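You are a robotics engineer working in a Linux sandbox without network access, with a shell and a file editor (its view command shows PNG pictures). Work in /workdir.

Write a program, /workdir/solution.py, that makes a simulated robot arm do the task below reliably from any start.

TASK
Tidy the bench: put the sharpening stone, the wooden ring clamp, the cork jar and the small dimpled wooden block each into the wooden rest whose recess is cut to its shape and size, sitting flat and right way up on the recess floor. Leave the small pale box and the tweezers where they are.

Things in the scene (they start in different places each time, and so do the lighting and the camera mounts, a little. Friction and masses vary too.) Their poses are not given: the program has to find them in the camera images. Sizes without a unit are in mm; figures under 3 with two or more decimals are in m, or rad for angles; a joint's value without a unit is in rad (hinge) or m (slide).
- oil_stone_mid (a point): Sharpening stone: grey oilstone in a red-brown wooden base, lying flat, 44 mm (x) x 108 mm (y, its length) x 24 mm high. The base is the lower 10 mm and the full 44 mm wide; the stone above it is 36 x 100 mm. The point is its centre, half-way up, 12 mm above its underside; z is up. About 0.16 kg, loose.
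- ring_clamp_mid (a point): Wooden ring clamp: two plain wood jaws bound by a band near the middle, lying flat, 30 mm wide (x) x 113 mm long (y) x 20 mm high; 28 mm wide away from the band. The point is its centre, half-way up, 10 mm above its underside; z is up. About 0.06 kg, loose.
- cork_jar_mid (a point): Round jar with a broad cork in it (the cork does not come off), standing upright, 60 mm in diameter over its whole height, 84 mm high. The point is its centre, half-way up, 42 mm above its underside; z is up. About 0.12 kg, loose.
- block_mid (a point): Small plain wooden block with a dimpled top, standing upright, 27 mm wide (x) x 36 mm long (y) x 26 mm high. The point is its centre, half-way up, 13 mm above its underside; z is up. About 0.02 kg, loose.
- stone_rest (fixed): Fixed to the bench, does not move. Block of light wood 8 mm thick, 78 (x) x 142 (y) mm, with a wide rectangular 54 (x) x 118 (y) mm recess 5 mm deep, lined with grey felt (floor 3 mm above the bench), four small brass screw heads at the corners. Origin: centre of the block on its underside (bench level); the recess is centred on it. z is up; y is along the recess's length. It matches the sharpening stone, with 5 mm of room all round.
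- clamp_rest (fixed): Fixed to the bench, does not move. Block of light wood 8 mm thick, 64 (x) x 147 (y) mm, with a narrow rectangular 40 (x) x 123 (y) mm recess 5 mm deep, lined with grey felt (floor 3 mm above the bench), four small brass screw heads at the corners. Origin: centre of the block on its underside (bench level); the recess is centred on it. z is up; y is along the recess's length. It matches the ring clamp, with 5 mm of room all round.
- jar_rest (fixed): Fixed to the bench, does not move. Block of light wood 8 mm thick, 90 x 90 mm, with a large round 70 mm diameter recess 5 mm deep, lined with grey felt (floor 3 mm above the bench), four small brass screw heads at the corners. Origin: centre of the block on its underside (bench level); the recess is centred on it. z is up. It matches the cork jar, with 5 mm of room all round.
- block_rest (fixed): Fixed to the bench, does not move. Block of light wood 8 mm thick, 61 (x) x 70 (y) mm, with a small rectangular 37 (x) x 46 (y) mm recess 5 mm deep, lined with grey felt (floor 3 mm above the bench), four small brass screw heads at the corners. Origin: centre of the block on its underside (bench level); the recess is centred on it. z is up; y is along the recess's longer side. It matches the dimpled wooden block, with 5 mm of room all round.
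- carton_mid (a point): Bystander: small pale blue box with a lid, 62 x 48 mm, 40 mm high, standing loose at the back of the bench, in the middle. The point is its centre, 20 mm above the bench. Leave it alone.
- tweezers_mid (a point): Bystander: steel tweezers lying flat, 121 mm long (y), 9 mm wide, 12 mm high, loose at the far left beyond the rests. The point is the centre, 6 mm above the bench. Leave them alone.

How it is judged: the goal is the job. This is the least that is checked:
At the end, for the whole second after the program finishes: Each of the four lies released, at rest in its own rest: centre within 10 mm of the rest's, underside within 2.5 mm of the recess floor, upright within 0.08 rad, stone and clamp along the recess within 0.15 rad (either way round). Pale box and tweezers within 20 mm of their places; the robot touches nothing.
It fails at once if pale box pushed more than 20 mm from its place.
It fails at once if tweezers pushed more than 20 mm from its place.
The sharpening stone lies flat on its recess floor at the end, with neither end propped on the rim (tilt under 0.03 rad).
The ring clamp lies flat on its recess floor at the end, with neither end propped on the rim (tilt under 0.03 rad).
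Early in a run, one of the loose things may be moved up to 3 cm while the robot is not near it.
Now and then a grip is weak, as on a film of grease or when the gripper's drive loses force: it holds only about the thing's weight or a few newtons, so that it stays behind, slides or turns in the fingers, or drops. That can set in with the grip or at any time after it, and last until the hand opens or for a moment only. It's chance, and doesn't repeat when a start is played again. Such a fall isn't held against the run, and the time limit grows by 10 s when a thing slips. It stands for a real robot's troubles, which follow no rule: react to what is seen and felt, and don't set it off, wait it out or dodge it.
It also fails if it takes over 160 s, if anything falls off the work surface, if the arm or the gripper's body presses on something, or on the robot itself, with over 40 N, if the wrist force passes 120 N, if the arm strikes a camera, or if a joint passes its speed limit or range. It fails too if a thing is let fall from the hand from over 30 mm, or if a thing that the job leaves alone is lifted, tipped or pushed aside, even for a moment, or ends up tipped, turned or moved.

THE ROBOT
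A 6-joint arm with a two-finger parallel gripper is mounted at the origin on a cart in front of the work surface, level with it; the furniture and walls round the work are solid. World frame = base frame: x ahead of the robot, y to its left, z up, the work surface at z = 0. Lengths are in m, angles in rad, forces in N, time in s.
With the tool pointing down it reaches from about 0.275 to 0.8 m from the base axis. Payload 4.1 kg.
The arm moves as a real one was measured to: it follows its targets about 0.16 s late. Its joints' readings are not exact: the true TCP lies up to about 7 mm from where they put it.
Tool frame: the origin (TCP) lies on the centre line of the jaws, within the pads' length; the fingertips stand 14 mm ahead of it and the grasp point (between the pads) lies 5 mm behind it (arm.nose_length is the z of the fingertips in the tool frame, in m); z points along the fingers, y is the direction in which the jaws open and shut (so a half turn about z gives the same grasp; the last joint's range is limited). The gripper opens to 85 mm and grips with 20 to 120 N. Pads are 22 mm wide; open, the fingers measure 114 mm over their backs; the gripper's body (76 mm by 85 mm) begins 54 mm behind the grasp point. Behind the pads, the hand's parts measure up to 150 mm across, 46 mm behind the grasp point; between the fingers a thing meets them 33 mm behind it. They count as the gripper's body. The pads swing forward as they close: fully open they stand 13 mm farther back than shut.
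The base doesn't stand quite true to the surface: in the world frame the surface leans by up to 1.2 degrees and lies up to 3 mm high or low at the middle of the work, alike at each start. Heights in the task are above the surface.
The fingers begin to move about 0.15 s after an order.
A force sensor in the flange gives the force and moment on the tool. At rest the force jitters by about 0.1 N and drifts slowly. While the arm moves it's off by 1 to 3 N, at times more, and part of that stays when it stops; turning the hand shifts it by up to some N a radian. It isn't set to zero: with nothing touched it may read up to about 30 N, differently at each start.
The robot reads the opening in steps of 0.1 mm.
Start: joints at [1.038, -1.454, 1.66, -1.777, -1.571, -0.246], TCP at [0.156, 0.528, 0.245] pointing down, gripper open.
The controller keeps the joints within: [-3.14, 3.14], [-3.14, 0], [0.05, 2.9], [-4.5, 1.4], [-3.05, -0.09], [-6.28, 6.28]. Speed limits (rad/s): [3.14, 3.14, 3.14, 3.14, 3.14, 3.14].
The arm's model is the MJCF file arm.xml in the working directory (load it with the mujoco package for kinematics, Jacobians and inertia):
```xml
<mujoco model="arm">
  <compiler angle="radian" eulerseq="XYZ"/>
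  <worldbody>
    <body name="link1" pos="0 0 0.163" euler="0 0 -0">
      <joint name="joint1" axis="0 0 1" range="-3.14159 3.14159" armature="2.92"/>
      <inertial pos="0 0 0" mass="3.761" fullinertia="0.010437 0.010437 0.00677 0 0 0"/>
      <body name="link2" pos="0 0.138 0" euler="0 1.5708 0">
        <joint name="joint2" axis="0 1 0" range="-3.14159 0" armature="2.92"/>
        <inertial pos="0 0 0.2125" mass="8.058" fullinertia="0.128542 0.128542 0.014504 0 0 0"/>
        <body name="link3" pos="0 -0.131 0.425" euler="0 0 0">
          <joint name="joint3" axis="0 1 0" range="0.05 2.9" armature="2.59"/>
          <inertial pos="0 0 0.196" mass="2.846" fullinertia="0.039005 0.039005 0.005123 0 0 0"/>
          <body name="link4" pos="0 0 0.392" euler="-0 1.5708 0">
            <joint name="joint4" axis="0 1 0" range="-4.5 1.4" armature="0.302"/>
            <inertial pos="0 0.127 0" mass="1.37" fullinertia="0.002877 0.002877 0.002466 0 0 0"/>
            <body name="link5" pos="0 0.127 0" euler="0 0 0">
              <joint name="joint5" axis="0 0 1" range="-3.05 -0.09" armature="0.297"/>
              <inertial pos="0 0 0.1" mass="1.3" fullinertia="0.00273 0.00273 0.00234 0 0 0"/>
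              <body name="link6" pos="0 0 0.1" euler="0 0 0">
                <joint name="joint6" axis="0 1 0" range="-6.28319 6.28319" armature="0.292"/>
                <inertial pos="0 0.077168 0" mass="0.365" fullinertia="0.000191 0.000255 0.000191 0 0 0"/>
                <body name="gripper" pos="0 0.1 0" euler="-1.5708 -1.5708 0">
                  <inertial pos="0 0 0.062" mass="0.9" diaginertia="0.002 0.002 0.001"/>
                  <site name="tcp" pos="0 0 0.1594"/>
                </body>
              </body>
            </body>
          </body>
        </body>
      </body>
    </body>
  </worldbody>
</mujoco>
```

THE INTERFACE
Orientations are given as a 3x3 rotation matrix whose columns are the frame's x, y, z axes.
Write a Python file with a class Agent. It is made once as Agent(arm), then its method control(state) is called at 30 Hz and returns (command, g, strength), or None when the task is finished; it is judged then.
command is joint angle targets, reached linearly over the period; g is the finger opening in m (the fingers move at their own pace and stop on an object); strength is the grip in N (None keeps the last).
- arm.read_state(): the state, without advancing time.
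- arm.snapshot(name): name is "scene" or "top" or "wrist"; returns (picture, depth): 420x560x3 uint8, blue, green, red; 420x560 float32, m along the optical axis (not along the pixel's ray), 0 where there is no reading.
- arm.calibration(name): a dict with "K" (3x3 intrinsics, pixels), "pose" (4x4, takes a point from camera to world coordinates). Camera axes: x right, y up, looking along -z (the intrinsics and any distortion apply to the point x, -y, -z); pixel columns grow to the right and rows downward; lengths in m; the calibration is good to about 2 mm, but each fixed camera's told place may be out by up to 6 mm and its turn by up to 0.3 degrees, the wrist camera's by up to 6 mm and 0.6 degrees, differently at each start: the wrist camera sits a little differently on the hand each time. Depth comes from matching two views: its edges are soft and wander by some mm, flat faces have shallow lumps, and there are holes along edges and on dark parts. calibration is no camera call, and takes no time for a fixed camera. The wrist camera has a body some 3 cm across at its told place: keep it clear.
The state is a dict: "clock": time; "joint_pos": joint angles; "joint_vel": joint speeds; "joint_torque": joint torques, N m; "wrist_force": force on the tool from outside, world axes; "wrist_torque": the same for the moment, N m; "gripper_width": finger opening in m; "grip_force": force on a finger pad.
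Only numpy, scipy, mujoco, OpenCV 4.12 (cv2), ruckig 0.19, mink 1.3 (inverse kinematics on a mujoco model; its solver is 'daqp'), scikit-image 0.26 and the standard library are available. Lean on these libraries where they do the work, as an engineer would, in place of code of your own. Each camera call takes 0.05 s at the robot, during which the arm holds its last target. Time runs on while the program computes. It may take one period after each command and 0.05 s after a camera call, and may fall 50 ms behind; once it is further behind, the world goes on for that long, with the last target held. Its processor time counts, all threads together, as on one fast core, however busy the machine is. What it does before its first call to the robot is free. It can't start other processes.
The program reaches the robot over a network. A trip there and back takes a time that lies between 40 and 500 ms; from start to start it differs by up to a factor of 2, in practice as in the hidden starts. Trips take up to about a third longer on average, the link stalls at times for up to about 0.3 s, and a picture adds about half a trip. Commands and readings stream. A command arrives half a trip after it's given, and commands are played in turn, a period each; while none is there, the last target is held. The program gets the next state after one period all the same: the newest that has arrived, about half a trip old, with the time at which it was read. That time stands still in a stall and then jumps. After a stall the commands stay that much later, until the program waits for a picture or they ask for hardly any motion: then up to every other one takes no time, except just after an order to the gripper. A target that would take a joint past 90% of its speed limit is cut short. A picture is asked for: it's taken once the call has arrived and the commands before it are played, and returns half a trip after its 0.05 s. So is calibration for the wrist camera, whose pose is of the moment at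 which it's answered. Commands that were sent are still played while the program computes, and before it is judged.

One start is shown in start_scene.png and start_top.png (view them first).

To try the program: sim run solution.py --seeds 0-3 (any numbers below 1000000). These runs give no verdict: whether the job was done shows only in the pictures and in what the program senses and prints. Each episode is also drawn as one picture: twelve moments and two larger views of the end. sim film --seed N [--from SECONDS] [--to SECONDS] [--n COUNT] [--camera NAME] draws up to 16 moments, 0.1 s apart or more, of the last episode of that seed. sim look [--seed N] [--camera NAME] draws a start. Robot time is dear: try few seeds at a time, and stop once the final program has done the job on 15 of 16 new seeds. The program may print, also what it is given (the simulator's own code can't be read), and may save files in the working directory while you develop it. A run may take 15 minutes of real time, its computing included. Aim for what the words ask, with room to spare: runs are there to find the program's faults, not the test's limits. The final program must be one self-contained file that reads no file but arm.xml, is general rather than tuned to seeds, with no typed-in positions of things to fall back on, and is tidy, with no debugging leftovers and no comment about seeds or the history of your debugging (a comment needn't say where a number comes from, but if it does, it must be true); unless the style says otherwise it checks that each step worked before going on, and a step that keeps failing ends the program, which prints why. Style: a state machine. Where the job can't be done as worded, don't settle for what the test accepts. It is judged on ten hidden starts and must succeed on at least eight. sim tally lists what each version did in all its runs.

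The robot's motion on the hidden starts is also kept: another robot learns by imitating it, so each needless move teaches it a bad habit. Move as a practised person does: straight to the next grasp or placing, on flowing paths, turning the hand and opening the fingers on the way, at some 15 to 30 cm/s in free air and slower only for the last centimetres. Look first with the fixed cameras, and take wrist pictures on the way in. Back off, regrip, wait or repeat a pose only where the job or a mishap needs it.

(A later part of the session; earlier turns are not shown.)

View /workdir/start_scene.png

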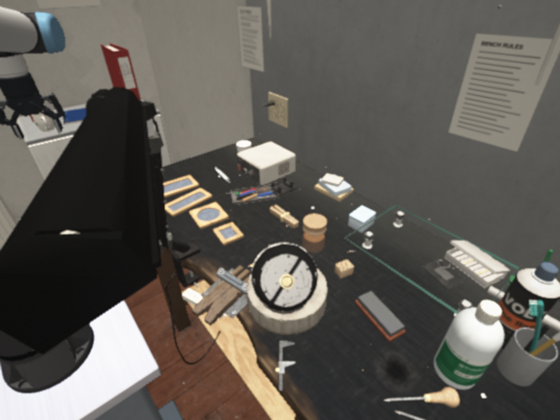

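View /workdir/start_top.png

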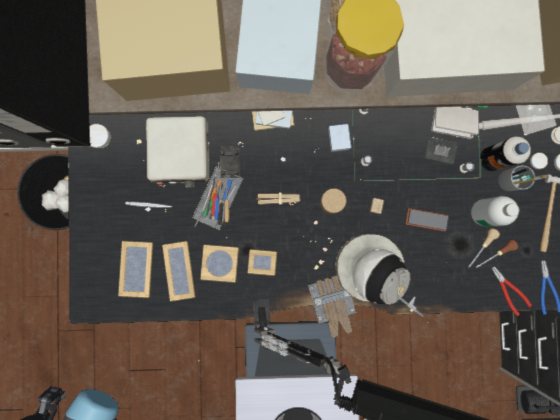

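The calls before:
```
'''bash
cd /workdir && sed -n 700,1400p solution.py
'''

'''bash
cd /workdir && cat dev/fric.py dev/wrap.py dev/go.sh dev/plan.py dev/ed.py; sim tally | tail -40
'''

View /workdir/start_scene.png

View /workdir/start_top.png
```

```text


class PosePlanner:
    """Chooses where the hand grips, looks from and sets down."""

    def __init__(self, world):
        self.world = world

    @staticmethod
    def opening(shape, by_end=False):
        return FULL_OPENING if by_end or shape.round else shape.grip_width + 0.028

    @staticmethod
    def release_opening(shape):
        return min(shape.size[1] + 0.018, FULL_OPENING)

    @staticmethod
    def turns(shape):
        """The turns about the vertical with which a thing fits its recess."""
        return np.arange(6) * np.pi / 3 if shape.round else np.array([0.0, np.pi])

    @staticmethod
    def middle_grip(shape, skew, tilt, rise, short):
        """Tool frames in the thing's frame that grip it near its middle, leaning towards skew."""
        back = short + 0.008 * np.cos(2 * tilt) - 0.006 * shape.round
        return pads_at(shape, vectors(back * np.cos(skew), back * np.sin(skew), rise), skew, tilt)

    @staticmethod
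    def end_grip(shape, skew, tilt, rise, bite):
        """Tool frames in the thing's frame that grip its +x end askew, open and shut.

        One pad comes down just beside the end's farther corner, reaching past it by bite, and
        stays there while the other pad swings the thing into line. Also returns how far that
        other pad pushes the thing on the way in.
        """
        length, width = shape.face[0], shape.grip_width
        side = np.where(skew < 0, -1.0, 1.0)
        heading = vectors(np.cos(skew), np.sin(skew), 0.0)
        across = vectors(np.sin(skew), -np.cos(skew), 0.0) * side[..., None]
        corner = vectors(length / 2, -side * width / 2, rise) - heading * bite[..., None]
        wide = corner - across * (FULL_OPENING / 2 - 0.005)
        shut = corner - across * (width / 2 + 0.003)
        far_tip = wide - across * (FULL_OPENING / 2 + 0.007) + heading * 0.011
        push = np.maximum(width / 2 - side * far_tip[..., 1], 0)
        return pads_at(shape, wide, skew, tilt), pads_at(shape, shut, skew, tilt), push

    def seat_costs(self, item, rest, grip):
        """Tool frames (turns, ...) that seat a thing gripped at grip, and their costs."""
        turned = rest @ frame(UP * RECESS_FLOOR, self.turns(item.shape))
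        tools = turned.reshape(-1, *(1,) * (grip.ndim - 2), 4, 4) @ grip
        return tools, self.world.crowding(tools, self.release_opening(item.shape), item)

    def grasp(self, item, pose, earlier=None):
        """The best grasp of a thing at a frame, refining an earlier one if given; or None."""
        shape = item.shape
        rest = self.world.stand(item.rest)
        low_rise, high_rise = shape.pad_heights

        def middle_cost(heading, tilt, rise, short):
            skew = heading - yaw
            askew = 0.0 if shape.round else wrap(2 * skew) / 2
            grip = self.middle_grip(shape, skew, tilt, rise, short)
            seat = self.seat_costs(
                item, rest, self.middle_grip(shape, skew - askew, tilt, rise, short))[1].min(0)
            limit = 0.2 if shape.long else 0.65
            return (self.world.crowding(pose @ grip, self.opening(shape), item)
                    + np.minimum(seat, REGRIP_COST) + 3 * (tilt - EASY_TILT) ** 2
                    + 2 * (askew / limit) ** 2 + (abs(askew) > limit) * BLOCKED
                    + 0.3 * (1 - np.cos(heading - 0.8)) + (short / 0.012) ** 2
                    + (ramp(rise, high_rise, low_rise) if shape.round
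                       else ramp(rise, low_rise, high_rise)) ** 2)

        def end_frames(heading, tilt, rise, bite):
            flip = np.pi * (np.cos(heading - yaw) < 0)
            wide, shut, push = self.end_grip(shape, wrap(heading - yaw - flip), tilt, rise, bite)
            return pose @ frame(yaw=flip) @ wide, pose @ frame(yaw=flip) @ shut, push

        def end_cost(heading, tilt, rise, bite):
            wide, shut, push = end_frames(heading, tilt, rise, bite)
            return (np.maximum(self.world.crowding(wide, FULL_OPENING, item),
                               self.world.crowding(shut, shape.grip_width, item))
                    + 3 * ramp(bite, 0.025, 0.005) ** 2 + (push / 0.015) ** 2
                    + 3 * np.sin(heading - yaw) ** 2 + 2 * ramp(rise, low_rise, high_rise) ** 2)

        yaw = place_of(pose)[2]
        shorts = (0.0, 0.033) if shape.round else (-0.008, 0.008)
        families = {False: (middle_cost, (-0.8, 0.3, low_rise, shorts[0]),
                            (3.6, 1.35, high_rise, shorts[1]))}
        if shape.long:
            families[True] = (end_cost, (0.2, 0.8, low_rise, 0.006), (1.6, 1.35, high_rise, 0.028))
        attempts = [(by_end, None) for by_end in families]
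        if earlier is not None:
            attempts.insert(0, (earlier.by_end, earlier.settings))
        for by_end, start in attempts:
            settings, cost = minimise(*families[by_end], start)
            if cost >= BLOCKED:
                continue
            if by_end:
                tool, shut_tool, _ = end_frames(*settings)
            else:
                tool = shut_tool = pose @ self.middle_grip(shape, settings[0] - yaw, *settings[1:])
            return Grasp(tool, shut_tool, self.opening(shape, by_end), by_end, settings, cost)
        return None

    def viewpoint(self, tool, opening, without, wish, start):
        """A clear tool frame near another, at which wish(frames, back, sideways, rise) is least."""
        ahead = frame(yaw=lean_of(tool))

        def moved(turn, pitch, back, sideways, rise):
            result = frame(yaw=turn) @ tool @ frame(pitch=pitch)
            result[..., :3, 3] = tool[:3, 3] + vectors(back, sideways, rise) @ ahead[:3, :3].T
            return result

        def cost(turn, pitch, *shift):
            tools = moved(turn, pitch, *shift)
            return (self.world.crowding(tools, opening, without) + wish(tools, *shift)
                    + (turn / 0.25) ** 2 + (pitch / 0.2) ** 2)

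        settings, least = minimise(cost, (-0.5, -0.4, -0.02, -0.11, 0.025),
                                   (0.5, 0.4, 0.15, 0.11, 0.09), start)
        if least >= BLOCKED:
            raise Failure("there is no room for the hand to come in")
        return moved(*settings)

    def before_grasp(self, grasp):
        """Where the hand looks at a thing from: drawn back along the fingers, and raised."""
        axis = grasp.tool[:3, 2]
        near, high = 0.045 * np.hypot(*axis[:2]), 0.03 - 0.045 * axis[2]

        def wish(_, back, sideways, rise):
            return ((back - near) / 0.03) ** 2 + (sideways / 0.015) ** 2 + ((rise - high) / 0.015) ** 2

        return self.viewpoint(grasp.tool, grasp.opening, None, wish, (0.0, 0.0, near, 0.0, high))

    def before_seat(self, item, grip, seat, origin, mount):
        """Where, on the way from origin, the camera sees enough of a rest past the held thing."""
        def bearings(points):
            return points[..., :2] / np.maximum(-points[..., 2:], 1e-3)

        shape, to_camera = item.shape, np.linalg.inv(mount)
        border = outline(shape.size, shape.round, 0.01)[0]
        thing = bearings(apply(to_camera @ np.linalg.inv(grip),
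                               np.vstack([border, border + UP * shape.height])))
        tips = bearings(apply(to_camera, np.array([[PAD_HALF_WIDTH, 0.0, 0.014]])))[0, 1]
        rim = apply(self.world.stand(item.rest),
                    outline(shape.rest_size, False, 0.008)[0] + UP * REST_HEIGHT)

        def wish(tools, back, sideways, rise):
            right, up = np.moveaxis(bearings(apply(to_camera @ np.linalg.inv(tools), rim)), -1, 0)
            beside = (right < thing[:, 0].min()) | (right > thing[:, 0].max())
            seen = (abs(right) < 0.68) & (up < 0.5) & (up > tips) & (beside | (up > thing[:, 1].max()))
            left_to_go = np.linalg.norm(vectors(back, sideways, rise), axis=-1)
            way = np.linalg.norm(tools[..., :3, 3] - origin, axis=-1) + left_to_go
            return 60 * np.maximum(0.42 - seen.mean(-1), 0) + 25 * way + 12 * left_to_go + 25 * rise

        return self.viewpoint(seat, shape.grip_width, item, wish, None)

    def seat(self, item, rest, grip, tool):
        """The tool frame that seats a held thing, with little turning from tool; or None."""
        if item.shape.round:
            rest = rest @ frame(yaw=lean_of(tool) - lean_of(rest @ grip))
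        tools, costs = self.seat_costs(item, rest, grip)
        costs = costs + 0.5 * (1 - tools[:, :3, 1] @ tool[:3, 1])
        return tools[costs.argmin()] if costs.min() < BLOCKED else None

    def stopover(self, item, grip, tool):
        """A tool frame that sets a held thing down on bare bench where it is easy to grip."""
        shape = item.shape
        heading = lean_of(grip)
        easy = self.middle_grip(shape, heading if shape.round else np.pi * (np.cos(heading) < 0),
                                EASY_TILT + 0.1, shape.pad_heights[0], 0.0)
        border = np.vstack([outline(shape.size, shape.round, 0.02)[0], np.zeros(3)]) + UP * 0.004

        def poses(x, y, yaw):
            bench = self.world.bench
            return frame(vectors(x, y, bench[0] * x + bench[1] * y + bench[2]), yaw)

        def cost(x, y, yaw):
            pose = poses(x, y, yaw)
            room = self.world.distance(apply(pose, border), item).min(-1)
            setting = pose @ grip
            return (self.world.crowding(setting, self.release_opening(shape), item)
                    + 2 * self.world.crowding(pose @ easy, self.opening(shape), item)
                    + 5 * ramp(room, 0.035, 0.0) ** 2 + (room < 0.008) * BLOCKED
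                    + 6 * np.hypot(x - tool[0, 3], y - tool[1, 3])
                    + 3 * np.hypot(x - item.rest[0], y - item.rest[1])
                    + (1 - setting[..., :3, 1] @ tool[:3, 1]))

        yaw = place_of(tool @ np.linalg.inv(grip))[2]
        settings, least = minimise(cost, (0.42, -0.2, yaw - 1.6), (0.70, 0.3, yaw + 1.6))
        if least >= BLOCKED:
            raise Failure(f"there is no free place to set the {shape.name} down")
        return frame(UP * 0.003) @ poses(*settings) @ grip


# ---------------------------------------------------------------------------- planning paths

def spline_basis(count, samples):
    degree = min(3, count - 1)
    knots = np.r_[np.zeros(degree), np.linspace(0, 1, count - degree + 1), np.ones(degree)]
    return BSpline.design_matrix(np.linspace(0, 1, samples), knots, degree).toarray()


def distances_along(points):
    return np.r_[0.0, np.linalg.norm(np.diff(points, axis=0), axis=1).cumsum()]


@dataclass
class Path:
    joints: np.ndarray
    points: np.ndarray
    openings: np.ndarray


class PathPlanner:
    """Sketches a flowing path for the tool, then bends it in joint space until the arm is clear."""

    KNOTS, SAMPLES, FINE = 14, 40, 160

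    def __init__(self, world):
        self.world, self.kinematics = world, world.kinematics
        self.basis = spline_basis(self.KNOTS, self.SAMPLES)
        self.fine_basis = spline_basis(self.KNOTS, self.FINE)

    def sketch(self, start, goal, leave, arrive, rise, bulge):
        """Tool frames from start to goal, straight along leave at first and along arrive at last."""
        first, last = start[:3, 3], goal[:3, 3]
        head = [first] if leave is None else [first + leave * share for share in (0, 0.5, 1)]
        tail = [last] if arrive is None else [last + arrive * share for share in (1, 0.5, 0)]
        span = tail[0] - head[-1]
        detour = UP * rise + np.cross(UP, span) * bulge
        middle = [head[-1] + span * share + detour for share in (0.25, 0.75)]
        corners = np.array(head + middle + tail)
        points = spline_basis(len(corners), self.SAMPLES) @ corners

        travelled = distances_along(points)
        early, late = (0.0 if way is None else min(0.6 * np.linalg.norm(way), 0.3 * travelled[-1])
                       for way in (leave, arrive))
        share = ramp(travelled, early, travelled[-1] - late + 1e-9)
        share = (share + smoothstep(share, 0, 1)) / 2
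        turn = wrap(lean_of(goal) - lean_of(start))
        lean = Rotation.from_matrix((frame(yaw=-turn) @ goal)[:3, :3] @ start[:3, :3].T).as_rotvec()
        frames = frame(points, turn * share)
        frames[:, :3, :3] = (frames[:, :3, :3] @ Rotation.from_rotvec(np.outer(share, lean)).as_matrix()
                             @ start[:3, :3])
        return frames, share

    def plan(self, q, goal, openings, leave=None, arrive=None, without=None, load=None):
        """A clear path from joint angles q to a tool frame, or None.

        openings are the finger openings at the start and at the end.
        """
        start = self.kinematics.tool(q)
        span = np.linalg.norm(goal[:3, 3] - start[:3, 3])
        detours = [(0.0, 0.0)] if span < 0.12 and leave is None else [
            (rise, bulge) for rise in (0.0, 0.025, 0.05, 0.09) for bulge in (0, -0.15, 0.15, -0.3, 0.3)]
        frames, shares = (np.array(part) for part in zip(
            *(self.sketch(start, goal, leave, arrive, *detour) for detour in detours)))
        joints = self.kinematics.solve(frames)
        joints[:, 0] = q
        joints = np.unwrap(joints, axis=1)
        widths = openings[0] + (openings[1] - openings[0]) * smoothstep(shares, 0.05, 0.5)
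        travelled = np.array([distances_along(path[:, :3, 3]) for path in frames])

        gaps, comfort = self.world.clearances(joints, widths, without, load)
        wanted = np.minimum(comfort, np.minimum(
            gaps[:, :1] + 0.2 * travelled[..., None],
            gaps[:, -1:] + 0.2 * (travelled[:, -1:] - travelled)[..., None]))
        lack = np.maximum(wanted - gaps, 0)
        lack[..., :14] *= 0.2       # bending the path frees the arm; a detour must free the hand
        merits = travelled[:, -1] + 12 * lack.max(-1).mean(-1) + 3 * lack.max((1, 2)) + np.array(
            [rise for rise, _ in detours]) * (load is not None)
        floor = np.minimum(np.minimum(gaps[0, 0], gaps[0, -1]) - 0.002, 0)
        floor[:2] = np.maximum(floor[:2], -0.001)

        for best in merits.argsort()[:4]:
            knots = np.linalg.lstsq(self.basis, joints[best], rcond=None)[0]
            knots[[0, -1]] = joints[best, [0, -1]]
            if lack[best].max() > 0.0005 or (wanted - gaps)[best, :, :5].max() > 0.0005:
                from_ends = np.minimum(
                    travelled[best] + (leave is None), travelled[best, -1] - travelled[best]
                    + (arrive is None))
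                knots = self.bend(knots, frames[best], 6 + 60 * ramp(from_ends, 0.035, 0.01),
                                  wanted[best], widths[best], without, load)
            path = self.fine_basis @ knots
            fine_widths = np.interp(np.linspace(0, 1, self.FINE), np.linspace(0, 1, self.SAMPLES),
                                    widths[best])
            if (self.world.clearances(path, fine_widths, without, load)[0] >= floor).all():
                return Path(path, self.kinematics.tool(path)[:, :3, 3], fine_widths)
< truncated lines 290-346 >
...e thing to just above its rest
    FETCH = auto()      # take the thing to where it can be gripped better
    ALIGN = auto()      # measure the thing in the hand, and its rest
    LOWER = auto()      # seat it
    RELEASE = auto()    # let go
    CHECK = auto()      # see where it lies
    SEARCH = auto()     # find a thing that is not where it should be
    LEAVE = auto()      # lift the hand clear
    DONE = auto()


class Agent:
    """Each state is a method that yields once per command and returns the next state."""

    def __init__(self, arm):
        self.arm = arm
        self.kinematics = Kinematics()
        self.world = World(self.kinematics)
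        self.poses = PosePlanner(self.world)
        self.paths = PathPlanner(self.world)
        self.reading = None
        self.q = self.opening = self.lookout = None
        self.top_camera = self.wrist_intrinsics = self.mount = None
        self.item = None        # the thing being tidied
        self.grasp = None       # how it is to be gripped
        self.grip = None        # the tool's frame in the thing's, while it is held
        self.target = None      # the tool frame at which it is to be let go
        self.machine = self.run()

    def control(self, state):
        self.reading = state
        if next(self.machine, State.DONE) is State.DONE:
            return None
        return self.q, self.opening, GRIP_FORCE

    def run(self):
        state = State.SURVEY
        try:
            while state is not State.DONE:
                outcome = getattr(self, state.name.lower())()
                state = outcome if isinstance(outcome, State) else (yield from outcome)
        except Failure as failure:
            self.say(f"stopped in {state.name}: {failure}")

    # ---- states

    def survey(self):
        self.q, self.opening = self.reading["joint_pos"].copy(), FULL_OPENING
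        self.lookout = self.tool
        self.top_camera = self.arm.calibration("top")
        view = self.top_view()
        self.world.bench = view.bench
        for shape in SHAPES:
            (place, score), (rest, rest_score) = view.spot_thing(shape), view.spot_rest(shape)
            if min(score, rest_score) < 0.4:
                raise Failure(f"the top camera does not show the {shape.name} and its rest")
            self.world.items.append(Item(shape, place, rest))
        self.world.map_clutter(view)

        calibration = self.arm.calibration("wrist")
        self.wrist_intrinsics = calibration["K"]
        told = np.linalg.solve(self.tool, calibration["pose"])
        self.mount = frame(camera_offset(self.arm.snapshot("wrist")[1], self.wrist_intrinsics, told,
                                         self.reading["gripper_width"])) @ told
        self.world.camera = told[:3, 3]
        return State.CHOOSE

    def choose(self):
        """Work from the rests' side outwards; the tall jar waits while its neighbours are open."""
        waiting = [item for item in self.world.items if not item.seated]
        if not waiting:
            return State.LEAVE

        def rank(item):
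            in_the_way = item.shape.round and any(
                other is not item and not other.shape.long
                and np.linalg.norm((other.rest - item.rest)[:2]) < 0.18 for other in waiting)
            return item is not self.item, in_the_way, -item.place[1]

        for item in sorted(waiting, key=rank):
            self.grasp = self.poses.grasp(item, self.world.stand(item.place))
            if self.grasp is not None:
                self.item = item
                item.tries += 1
                if item.tries > MAX_TRIES:
                    raise Failure(f"the {item.shape.name} is not in its rest after {MAX_TRIES} tries")
                return State.REACH
        raise Failure("cannot reach the " + " or the ".join(item.shape.name for item in waiting))

    def reach(self):
        grasp = self.grasp
        goal = self.poses.before_grasp(grasp)
        yield from self.follow(self.plan(goal, grasp.opening, leave=self.way_out()))
        yield from self.settle()
        return State.AIM

    def aim(self):
        item, view = self.item, self.wrist_view()
        self.world.anchor(view, item.place)
        pose = view.locate_thing(item.shape, on_plane(view.bench, item.place), 0.055, np.pi / 2, 0.01)
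        if pose is None:
            self.say(f"the {item.shape.name} is not where it was")
            return State.SEARCH
        item.place = place_of(pose)
        pose = frame(pose[:3, 3], item.place[2])
        self.grasp = self.poses.grasp(item, pose, self.grasp)
        if self.grasp is None or np.sum(self.grasp.tool[:3, :3] * self.tool[:3, :3]) < 2.5:
            return State.CHOOSE
        self.grip = np.linalg.solve(pose, self.grasp.shut_tool)
        return State.TAKE

    def take(self):
        item, grasp = self.item, self.grasp
        width = item.shape.grip_width
        way_in = (UP * (not item.shape.round) - grasp.tool[:3, 2]) * 0.014
        path = self.plan(grasp.tool, grasp.opening, arrive=way_in, without=item)
        if not (yield from self.follow(path, gentle_end=True, stop=self.touching())):
            self.say(f"touched something on the way to the {item.shape.name}")
            return State.SEARCH
        if grasp.by_end:
            yield from self.follow(self.plan(grasp.shut_tool, width, without=item), speed=0.05)
        yield from self.work_fingers(0.0)
        if not item.shape.round:
            heading = lean_of(self.grip)
            askew = wrap(2 * heading) / 2
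            if grasp.by_end:
                pivot = frame((np.sign(np.cos(heading)) * item.shape.face[0] / 2, 0.0, 0.0))
                self.grip = pivot @ frame(yaw=-askew) @ np.linalg.inv(pivot) @ self.grip
            else:
                self.grip = frame(yaw=-askew) @ self.grip
        if self.lost():
            self.say(f"the fingers shut without the {item.shape.name}")
            return State.SEARCH
        self.target = None if grasp.by_end else self.poses.seat(
            item, self.world.stand(item.rest), self.grip, self.tool)
        return State.FETCH if self.target is None else State.CARRY

    def carry(self):
        goal = self.poses.before_seat(self.item, self.grip, self.target, self.tool[:3, 3], self.mount)
        path = self.plan_loaded(goal, leave=UP * 0.03)
        yield from self.follow(path, CARRY_SPEED, gentle_start=True, stop=self.lost)
        yield from self.settle()
        return self.after_carrying(State.ALIGN)

    def fetch(self):
        goal = self.poses.stopover(self.item, self.grip, self.tool)
        path = self.plan_loaded(goal, leave=UP * 0.02, arrive=UP * 0.02)
        yield from self.follow(path, CARRY_SPEED, True, True, stop=self.lost)
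        return self.after_carrying(State.RELEASE)

    def align(self):
        item, view = self.item, self.wrist_view()
        if self.lost():
            return self.after_carrying(State.ALIGN)
        self.world.anchor(view, item.rest)
        rest = view.locate_rest(item.shape, item.rest)
        expected = self.tool @ np.linalg.inv(self.grip)
        pose = view.locate_thing(item.shape, expected, 0.03, 0.8, 0.02)
        if rest is None or pose is None:
            self.say(f"cannot make out the {item.shape.name} over its rest")
            return State.FETCH
        item.rest = place_of(rest)
        held = np.linalg.solve(self.seen_from, pose)
        if not item.shape.long:     # the pads hide its sides, but they also centre it
            held[1, 3] = -held[1, 2] * self.grip[2, 3]
        self.grip = np.linalg.inv(held)
        self.target = self.poses.seat(item, rest, self.grip, self.tool)
        return State.FETCH if self.target is None else State.LOWER

    def lower(self):
        path = self.plan_loaded(self.target, arrive=UP * 0.018)
        touching = self.touching()
        yield from self.follow(path, CARRY_SPEED, gentle_end=True,
                               stop=lambda: touching() or self.lost())
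        return State.RELEASE

    def release(self):
        self.item.place = place_of(self.tool @ np.linalg.inv(self.grip))
        self.opening = min(max(self.poses.release_opening(self.item.shape),
                               self.reading["gripper_width"] + 0.014), FULL_OPENING)
        yield
        others = [item for item in self.world.items if not item.seated and item is not self.item]
        if others:
            view = self.top_view()
            for item in others:
                place, score = view.spot_thing(item.shape, item.place, 0.04)
                if score > 0.5:
                    item.place = place
        yield from self.work_fingers(self.opening)
        return State.CHECK

    def check(self):
        item, view = self.item, self.wrist_view()
        shape = item.shape
        pose = view.locate_thing(shape, on_plane(view.bench, item.place), 0.03, 0.8, 0.012)
        if pose is None:
            self.say(f"the {shape.name} is not where it was let go")
            return State.SEARCH
        item.place = place_of(pose)
        if np.linalg.norm((item.place - item.rest)[:2]) < 0.03:
            rest = on_plane(view.bench, item.rest)
            offset = np.linalg.solve(rest, pose)
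            item.seated = (abs(offset[:2, 3]).max() < RECESS_ROOM + 0.002
                           and abs(offset[2, 3] - RECESS_FLOOR) < 0.002
                           and tilt_between(rest, pose) < (0.025 if shape.long else 0.06))
            self.say(f"the {shape.name} is {'in' if item.seated else 'not properly in'} its rest")
        return State.CHOOSE

    def search(self):
        item = self.item
        yield from self.work_fingers(max(self.opening, self.poses.opening(item.shape)))
        view = self.wrist_view()
        pose = view.locate_thing(item.shape, on_plane(view.bench, item.place), 0.09, np.pi / 2, 0.01)
        if pose is not None:
            item.place = place_of(pose)
            return State.CHOOSE
        place, score = self.top_view().spot_thing(item.shape, item.place, 0.2)
        if score < 0.55:
            yield from self.follow(self.plan(self.lookout, self.opening, self.way_out(), without=item))
            place, score = self.top_view().spot_thing(item.shape)
        if score < 0.4:
            raise Failure(f"the {item.shape.name} is nowhere to be seen the right way up")
        item.place = place
        return State.CHOOSE

    def leave(self):
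        way_out = self.way_out()
        yield from self.follow(self.plan(frame(2 * way_out) @ self.tool, self.opening))
        self.say("all four things are in their rests")
        return State.DONE

    # ---- what the states share

    @property
    def tool(self):
        return self.kinematics.tool(self.q)

    def say(self, message):
        print(f"{self.reading['clock']:6.1f} s  {message}")

    def top_view(self):
        return View(*self.arm.snapshot("top"), self.top_camera["K"], self.top_camera["pose"],
                    self.world.bench, 0.0035)

    def wrist_view(self):
        picture, depth = self.arm.snapshot("wrist")
        self.reading = self.arm.read_state()
        self.seen_from = self.kinematics.tool(
            self.reading["joint_pos"] - 0.1 * self.reading["joint_vel"])
        view = View(picture, depth, self.wrist_intrinsics, self.seen_from @ self.mount,
                    self.world.bench, 0.001)
        view.hide_hand(self.seen_from, self.reading["gripper_width"])
        return view

    def lost(self):
        return self.reading["gripper_width"] < 0.65 * self.item.shape.grip_width

    def touching(self):
        """A test of whether the hand has met something since now."""
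        before = self.reading["wrist_force"].copy()
        return lambda: np.linalg.norm(self.reading["wrist_force"] - before) > CONTACT_FORCE

    def after_carrying(self, following):
        if not self.lost():
            return following
        self.say(f"the {self.item.shape.name} slipped out of the fingers")
        self.item.place = place_of(
            self.kinematics.tool(self.reading["joint_pos"]) @ np.linalg.inv(self.grip))
        return State.SEARCH

    def way_out(self):
        """The first stretch of a move that takes the open fingers off a thing."""
        tool = self.tool
        return (UP - tool[:3, 2]) * 0.018 if self.world.height(tool[:3, 3]) < 0.09 else None

    def plan(self, goal, opening, leave=None, arrive=None, without=None):
        path = self.paths.plan(self.q, goal, (self.opening, opening), leave, arrive, without)
        if path is None:
            raise Failure("there is no clear path")
        return path

    def plan_loaded(self, goal, leave=None, arrive=None):
        shape, width = self.item.shape, self.reading["gripper_width"]
        load = apply(np.linalg.inv(self.grip), outline(shape.size, shape.round, 0.025)[0])
        path = self.paths.plan(self.q, goal, (width, width), leave, arrive, self.item, load)
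        if path is None:
            raise Failure(f"there is no clear path for the {shape.name}")
        path.openings[:] = 0.0
        return path

    def follow(self, path, speed=TRAVEL_SPEED, gentle_start=False, gentle_end=False, stop=None):
        """Run along a path, braking once stop() holds. Returns whether the end was reached."""
        times = schedule(path, speed, gentle_start, gentle_end)
        course = np.c_[path.joints, path.openings].T
        generator = ruckig.Ruckig(1, PERIOD)
        wish, progress = ruckig.InputParameter(1), ruckig.OutputParameter(1)
        wish.target_position = [times[-1]]
        wish.max_velocity, wish.max_acceleration, wish.max_jerk = [1.0], [3.5], [20.0]
        result, braking = ruckig.Result.Working, False
        while result == ruckig.Result.Working:
            if not braking and stop is not None and stop():
                braking = True
                wish.control_interface = ruckig.ControlInterface.Velocity
                wish.max_acceleration, wish.max_jerk = [8.0], [100.0]
            result = generator.update(wish, progress)
            progress.pass_to_input(wish)
            now = np.array([np.interp(progress.new_position[0], times, row) for row in course])
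            self.q, self.opening = now[:6], now[6]
            yield
        return not braking

    @staticmethod
    def settle():
        """Let the lagging arm catch up, so that a picture's pose is known."""
        for _ in range(4):
            yield

    def work_fingers(self, opening):
        """Order an opening and wait until the fingers have it, or press on something."""
        self.opening = opening
        start = self.reading["clock"]
        while self.reading["clock"] < start + 2.0:
            width = self.reading["gripper_width"]
            if abs(width - opening) < 0.003:
                return
            yield
            if (opening < width and self.reading["grip_force"] > GRIP_FORCE / 2
                    and abs(self.reading["gripper_width"] - width) < 0.0003):
                return
```

```text

_A2=Agent
class Agent(_A2):
    def line(s,d,T,stop=None):
        T0=s.tool;n=int(T*30);F=[]
        for t in np.linspace(0,1,n):
            q=s.kinematics.solve(frame(np.array(d)*t)@T0);s.q=s.q+wrap(q-s.q);yield
            F.append(s.reading['wrist_force']-s.f0)
            if stop and stop(F[-1]): break
        return np.array(F)
    def press(s,p,az,tilt,tag):
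        T=frame(p+UP*.003)@leaning(az,tilt)@frame((PAD_HALF_WIDTH,0,-.014))
        yield from s.follow(s.plan(frame(UP*.02)@T,0.,without=s.item,leave=s.way_out()))
        yield from s.line(-UP*.02,.6)
        for _ in range(15): yield
        s.f0=s.reading['wrist_force'].copy()
        F=yield from s.line(-UP*.007,1.8,lambda f:f[2]>2)
        zc=s.kinematics.tool(s.reading['joint_pos'])[2,3]-T[2,3]+.003
        for _ in range(12): yield
        print(tag,'contact at %.1f, cmd %.1f'%(zc*1e3,(s.tool[2,3]-T[2,3]+.003)*1e3),s.reading['wrist_force']-s.f0)
        h=np.array([np.cos(az),np.sin(az),0]);h[2]=s.world.bench[:2]@h[:2]
        F=yield from s.line(h*.035,1.4)
        print('   N',F[8::4,2].round(1),'\n   mu',(-(F[8::4]@h)/F[8::4,2]).round(2))
        yield from s.line(UP*.03+h*.02,.6)
        for _ in range(6): yield
    def choose(s):
        for it in s.world.items:
            if not it.shape.long or it.place[1]<-.2: continue
            s.item=it;s.grasp=s.poses.grasp(it,s.world.stand(it.place));yield from s.reach()
            v=s.wrist_view();s.world.anchor(v,it.place);P=v.locate_thing(it.shape,on_plane(v.bench,it.place),.05,1.5,.01);it.place=place_of(P)
            if P[1,0]<0: P=P@frame(yaw=np.pi)
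            yield from s.press(apply(P,np.array([[.035,0,it.shape.height]]))[0],place_of(P)[2],1.0,it.shape.name)
            v=s.wrist_view();P2=v.locate_thing(it.shape,on_plane(v.bench,it.place),.05,1.5,.01)
            if P2 is not None: print('   MOVED',(P2-P)[:3,3]*1e3);it.place=place_of(P2)
        yield from s.press(s.world.stand((.525,.0,0))[:3,3],1.2,.9,'bench')
        return State.DONE


import os as _o, pickle as _p, sys as _s, time as _t, traceback as _tb
np.set_printoptions(suppress=True,precision=4,linewidth=200)
_Base=Agent
_LT,_LR=View.locate_thing,View.locate_rest
_REC=[]
def _lt(v,shape,guess,*a):
    r=_LT(v,shape,guess,*a);v.rec['fits'].append(('thing',shape.name,guess,a,r))
    if r is not None:
        o=np.linalg.solve(guess,r);print('      %s %s d'%(v.rec['tag'],shape.name[:5]),(o[:3,3]*1e3).round(1),'yaw %.3f tilt %.3f'%(place_of(o)[2],tilt_between(guess,r)),place_of(r))
    return r
def _lr(v,shape,place):
    r=_LR(v,shape,place);v.rec['fits'].append(('rest',shape.name,place,(),r))
    if r is not None: print('      %s rest d'%v.rec['tag'],((place_of(r)-place)*[1e3,1e3,1]).round(2),'z %.4f'%r[2,3])
    return r
View.locate_thing,View.locate_rest=_lt,_lr
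class Agent(_Base):
    def __init__(s,arm):
        super().__init__(arm);s.log=[];s.tag='';s.name='data/r%d'%(_t.time()*1e3%1e8);_o.makedirs(s.name);print(s.name)
    def control(s,st):
        try: r=super().control(st)
        except Exception: _tb.print_exc(file=_s.stdout);r=None
        s.log.append((s.tag,st,r))
        if r is None: s.dump()
        return r
    def dump(s):
        _p.dump(s.log,open(s.name+'/log.pkl','wb'));s.flush()
    def flush(s):
        for i,r in enumerate(_REC):
            if r is not None: _p.dump(r,open(s.name+'/v%03d.pkl'%i,'wb'));_REC[i]=None
    def keep(s,v,cam,bench):
        v.rec=dict(cam=cam,tag=_s._getframe(2).f_code.co_name,clock=s.reading['clock'],pic=v.picture.astype('u1'),depth=v.depth,K=v.intrinsics,pose=v.pose,bench=bench,tool=getattr(s,'seen_from',None),width=s.reading['gripper_width'],fits=[]);_REC.append(v.rec);return v
    def top_view(s): b=s.world.bench.copy();return s.keep(super().top_view(),'top',b)
    def wrist_view(s): b=s.world.bench.copy();return s.keep(super().wrist_view(),'wrist',b)
    def follow(s,path,*a,**k):
        s.flush();s.tag=_s._getframe(1).f_code.co_name;t=s.reading['clock'];f0=s.reading['wrist_force'].copy();n=len(s.log)
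        T=s.kinematics.tool(path.joints[-1])
        print('%6.1f %s %s ->'%(t,s.tag,s.item.shape.name[:5]),T[:3,3],'az %.0f tilt %.0f w %.4f'%(np.degrees(np.arctan2(-T[1,2],-T[0,2])),np.degrees(np.arccos(-T[2,2])),s.reading['gripper_width']),*(('cost %.1f'%s.grasp.cost,s.grasp.settings) if s.tag=='take' else ()))
        r=yield from super().follow(path,*a,**k);s.tag+='+'
        if not r: print('      braked',s.reading['wrist_force']-f0)
        return r
cd /workdir; cat solution.py dev/wrap.py $2 > dev/traced.py; sim run dev/traced.py --seeds $1
import pickle,glob,sys,time; sys.path.insert(0,'.')
import solution as S
from solution import *
np.set_printoptions(suppress=True,precision=3,linewidth=170)
D=[pickle.load(open(f,'rb')) for f in sorted(glob.glob('data/cap_*.pkl'))]
V=len(sys.argv)>3
class Fake:
    def __init__(s,a): s.a=a;s.bench=a.world.bench.copy()
    def locate_thing(s,shape,guess,*k): return guess
    def locate_rest(s,shape,place): return on_plane(s.bench,place)
    def spot_thing(s,shape,place=None,reach=None): return place,1
class Arm:
    def __init__(s,d): s.d=d
    def snapshot(s,n): return s.d[n][0]
    def calibration(s,n): return s.d[n][1]
class A(Agent):
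    def survey(s):
        r=super().survey();g=s.rng;u=g.uniform
        slots=[(u(.61,.645),u(.025,.045)),(u(.595,.645),u(-.11,-.08)),(u(.528,.565),u(-.368,-.348))];o=g.permutation(3)
        ry=np.array([.087,.2,.311,.422])[g.permutation(4)]
        for i,it in enumerate(s.world.items):
            it.place=np.array([*slots[o[i]],np.pi/2+u(-.36,.36)]) if i<3 else np.array([u(.593,.617),u(-.255,-.205),u(-.45,.45)])
            it.rest=np.array([u(.425,.465),ry[i]+u(-.005,.005),u(-.16,.16)+np.pi/2*(i==3)])
        s.top_view=lambda:Fake(s);return r
    def wrist_view(s): s.seen_from=s.tool;return Fake(s)
    def check(s):
        it=s.item;it.seated=np.linalg.norm((it.place-it.rest)[:2])<.01;return State.CHOOSE
    def say(s,m): s.msg=m
    def follow(s,path,*a,**k):
        t=s.reading['clock'];r=yield from super().follow(path,*a,**k)
        g=s.world.clearances(path.joints,np.maximum(path.openings,s.reading['gripper_width']*(path.openings==0)),s.item)[0]
        T=s.tool
        if V: print('  %-8s %-6s cpu %.2f dur %.1f len %.2f/%.2f zmax %.3f'%(s.item.shape.name[:8],sys._getframe(1).f_code.co_name,s.cpu,s.reading['clock']-t,distances_along(path.points)[-1],np.linalg.norm(path.points[0]-path.points[-1]),path.points[:,2].max()),T[:3,3],'az %.0f tilt %.0f'%(np.degrees(np.arctan2(-T[1,2],-T[0,2])),np.degrees(np.arccos(-T[2,2]))),g[:,:4].min(0)*1e3,'%.1f'%(g[:,5:].min()*1e3),g[:,5:].min(0).argmin()+5,'cost %.1f'%s.grasp.cost,s.grasp.settings if sys._getframe(1).f_code.co_name=='take' else '')
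        s.cpu=0;s.tr.append(path.points);return r
im=[]
for seed in range(int(sys.argv[1]),int(sys.argv[2])):
    d=D[seed%6];a=A(Arm(d));a.rng=np.random.default_rng(seed);a.cpu=0;a.tr=[];st=dict(d['st']);tot=0;vm=0
    while True:
        t=time.process_time();r=a.control(dict(st));t=time.process_time()-t
        if t>.02: a.cpu+=t;tot+=t
        if r is None: break
        vm=max(vm,abs(r[0]-st['joint_pos']).max()*30)
        w=r[1] if r[1]>0 else a.item.shape.grip_width
        st.update(clock=st['clock']+PERIOD,joint_pos=r[0],gripper_width=w,grip_force=45*(r[1]==0))
    print(seed,'t %.1f cpu %.1f vmax %.1f'%(st['clock'],tot,vm),[i.tries for i in a.world.items],a.msg,*([(i.shape.name[:4],i.place,i.rest) for i in a.world.items if not i.seated]))
def edit(pairs,f='/workdir/solution.py'):
    s=open(f).read()
    for a,b in pairs:
        if isinstance(a,tuple):
            i=s.index(a[0]);j=s.index(a[1],i);s=s[:i]+b+s[j:]
        else:
            assert a in s,a
            s=s.replace(a,b)
    open(f,'w').write(s)
version 1, dev/cap.py: 6 runs, on seeds 0-5; peak wrist force 0 N, highest fall 0 mm, largest shift of a thing to be left alone 0 mm
version 2, dev/probe.py: 1 runs, on seeds 1; peak wrist force 3 N, highest fall 0 mm, largest shift of a thing to be left alone 0 mm
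version 3, dev/probe2.py: 1 runs, on seeds 1; peak wrist force 1 N, highest fall 0 mm, largest shift of a thing to be left alone 0 mm
version 4, dev/probe3.py: 1 runs, on seeds 1; peak wrist force 2 N, highest fall 0 mm, largest shift of a thing to be left alone 0 mm
version 5, dev/probe3.py: 1 runs, on seeds 1; peak wrist force 122 N, highest fall 0 mm, largest shift of a thing to be left alone 0 mm
version 6, dev/probe3.py: 1 runs, on seeds 1; peak wrist force 1 N, highest fall 0 mm, largest shift of a thing to be left alone 0 mm
version 7, dev/probe4.py: 1 runs, on seeds 2; peak wrist force 1 N, highest fall 0 mm, largest shift of a thing to be left alone 0 mm
version 8, dev/probe5.py: 1 runs, on seeds 0; peak wrist force 14 N, highest fall 0 mm, largest shift of a thing to be left alone 0 mm
version 9, dev/traced.py: 1 runs, on seeds 3; peak wrist force 13 N, highest fall 0 mm, largest shift of a thing to be left alone 0 mm
version 10, dev/traced.py: 1 runs, on seeds 3; peak wrist force 4 N, highest fall 0 mm, largest shift of a thing to be left alone 0 mm
version 11, dev/traced.py: 1 runs, on seeds 3; peak wrist force 15 N, highest fall 0 mm, largest shift of a thing to be left alone 0 mm
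version 12, dev/traced.py: 4 runs, on seeds 0-3; peak wrist force 1 N, highest fall 0 mm, largest shift of a thing to be left alone 0 mm
The program as it stands hasn't run.
```

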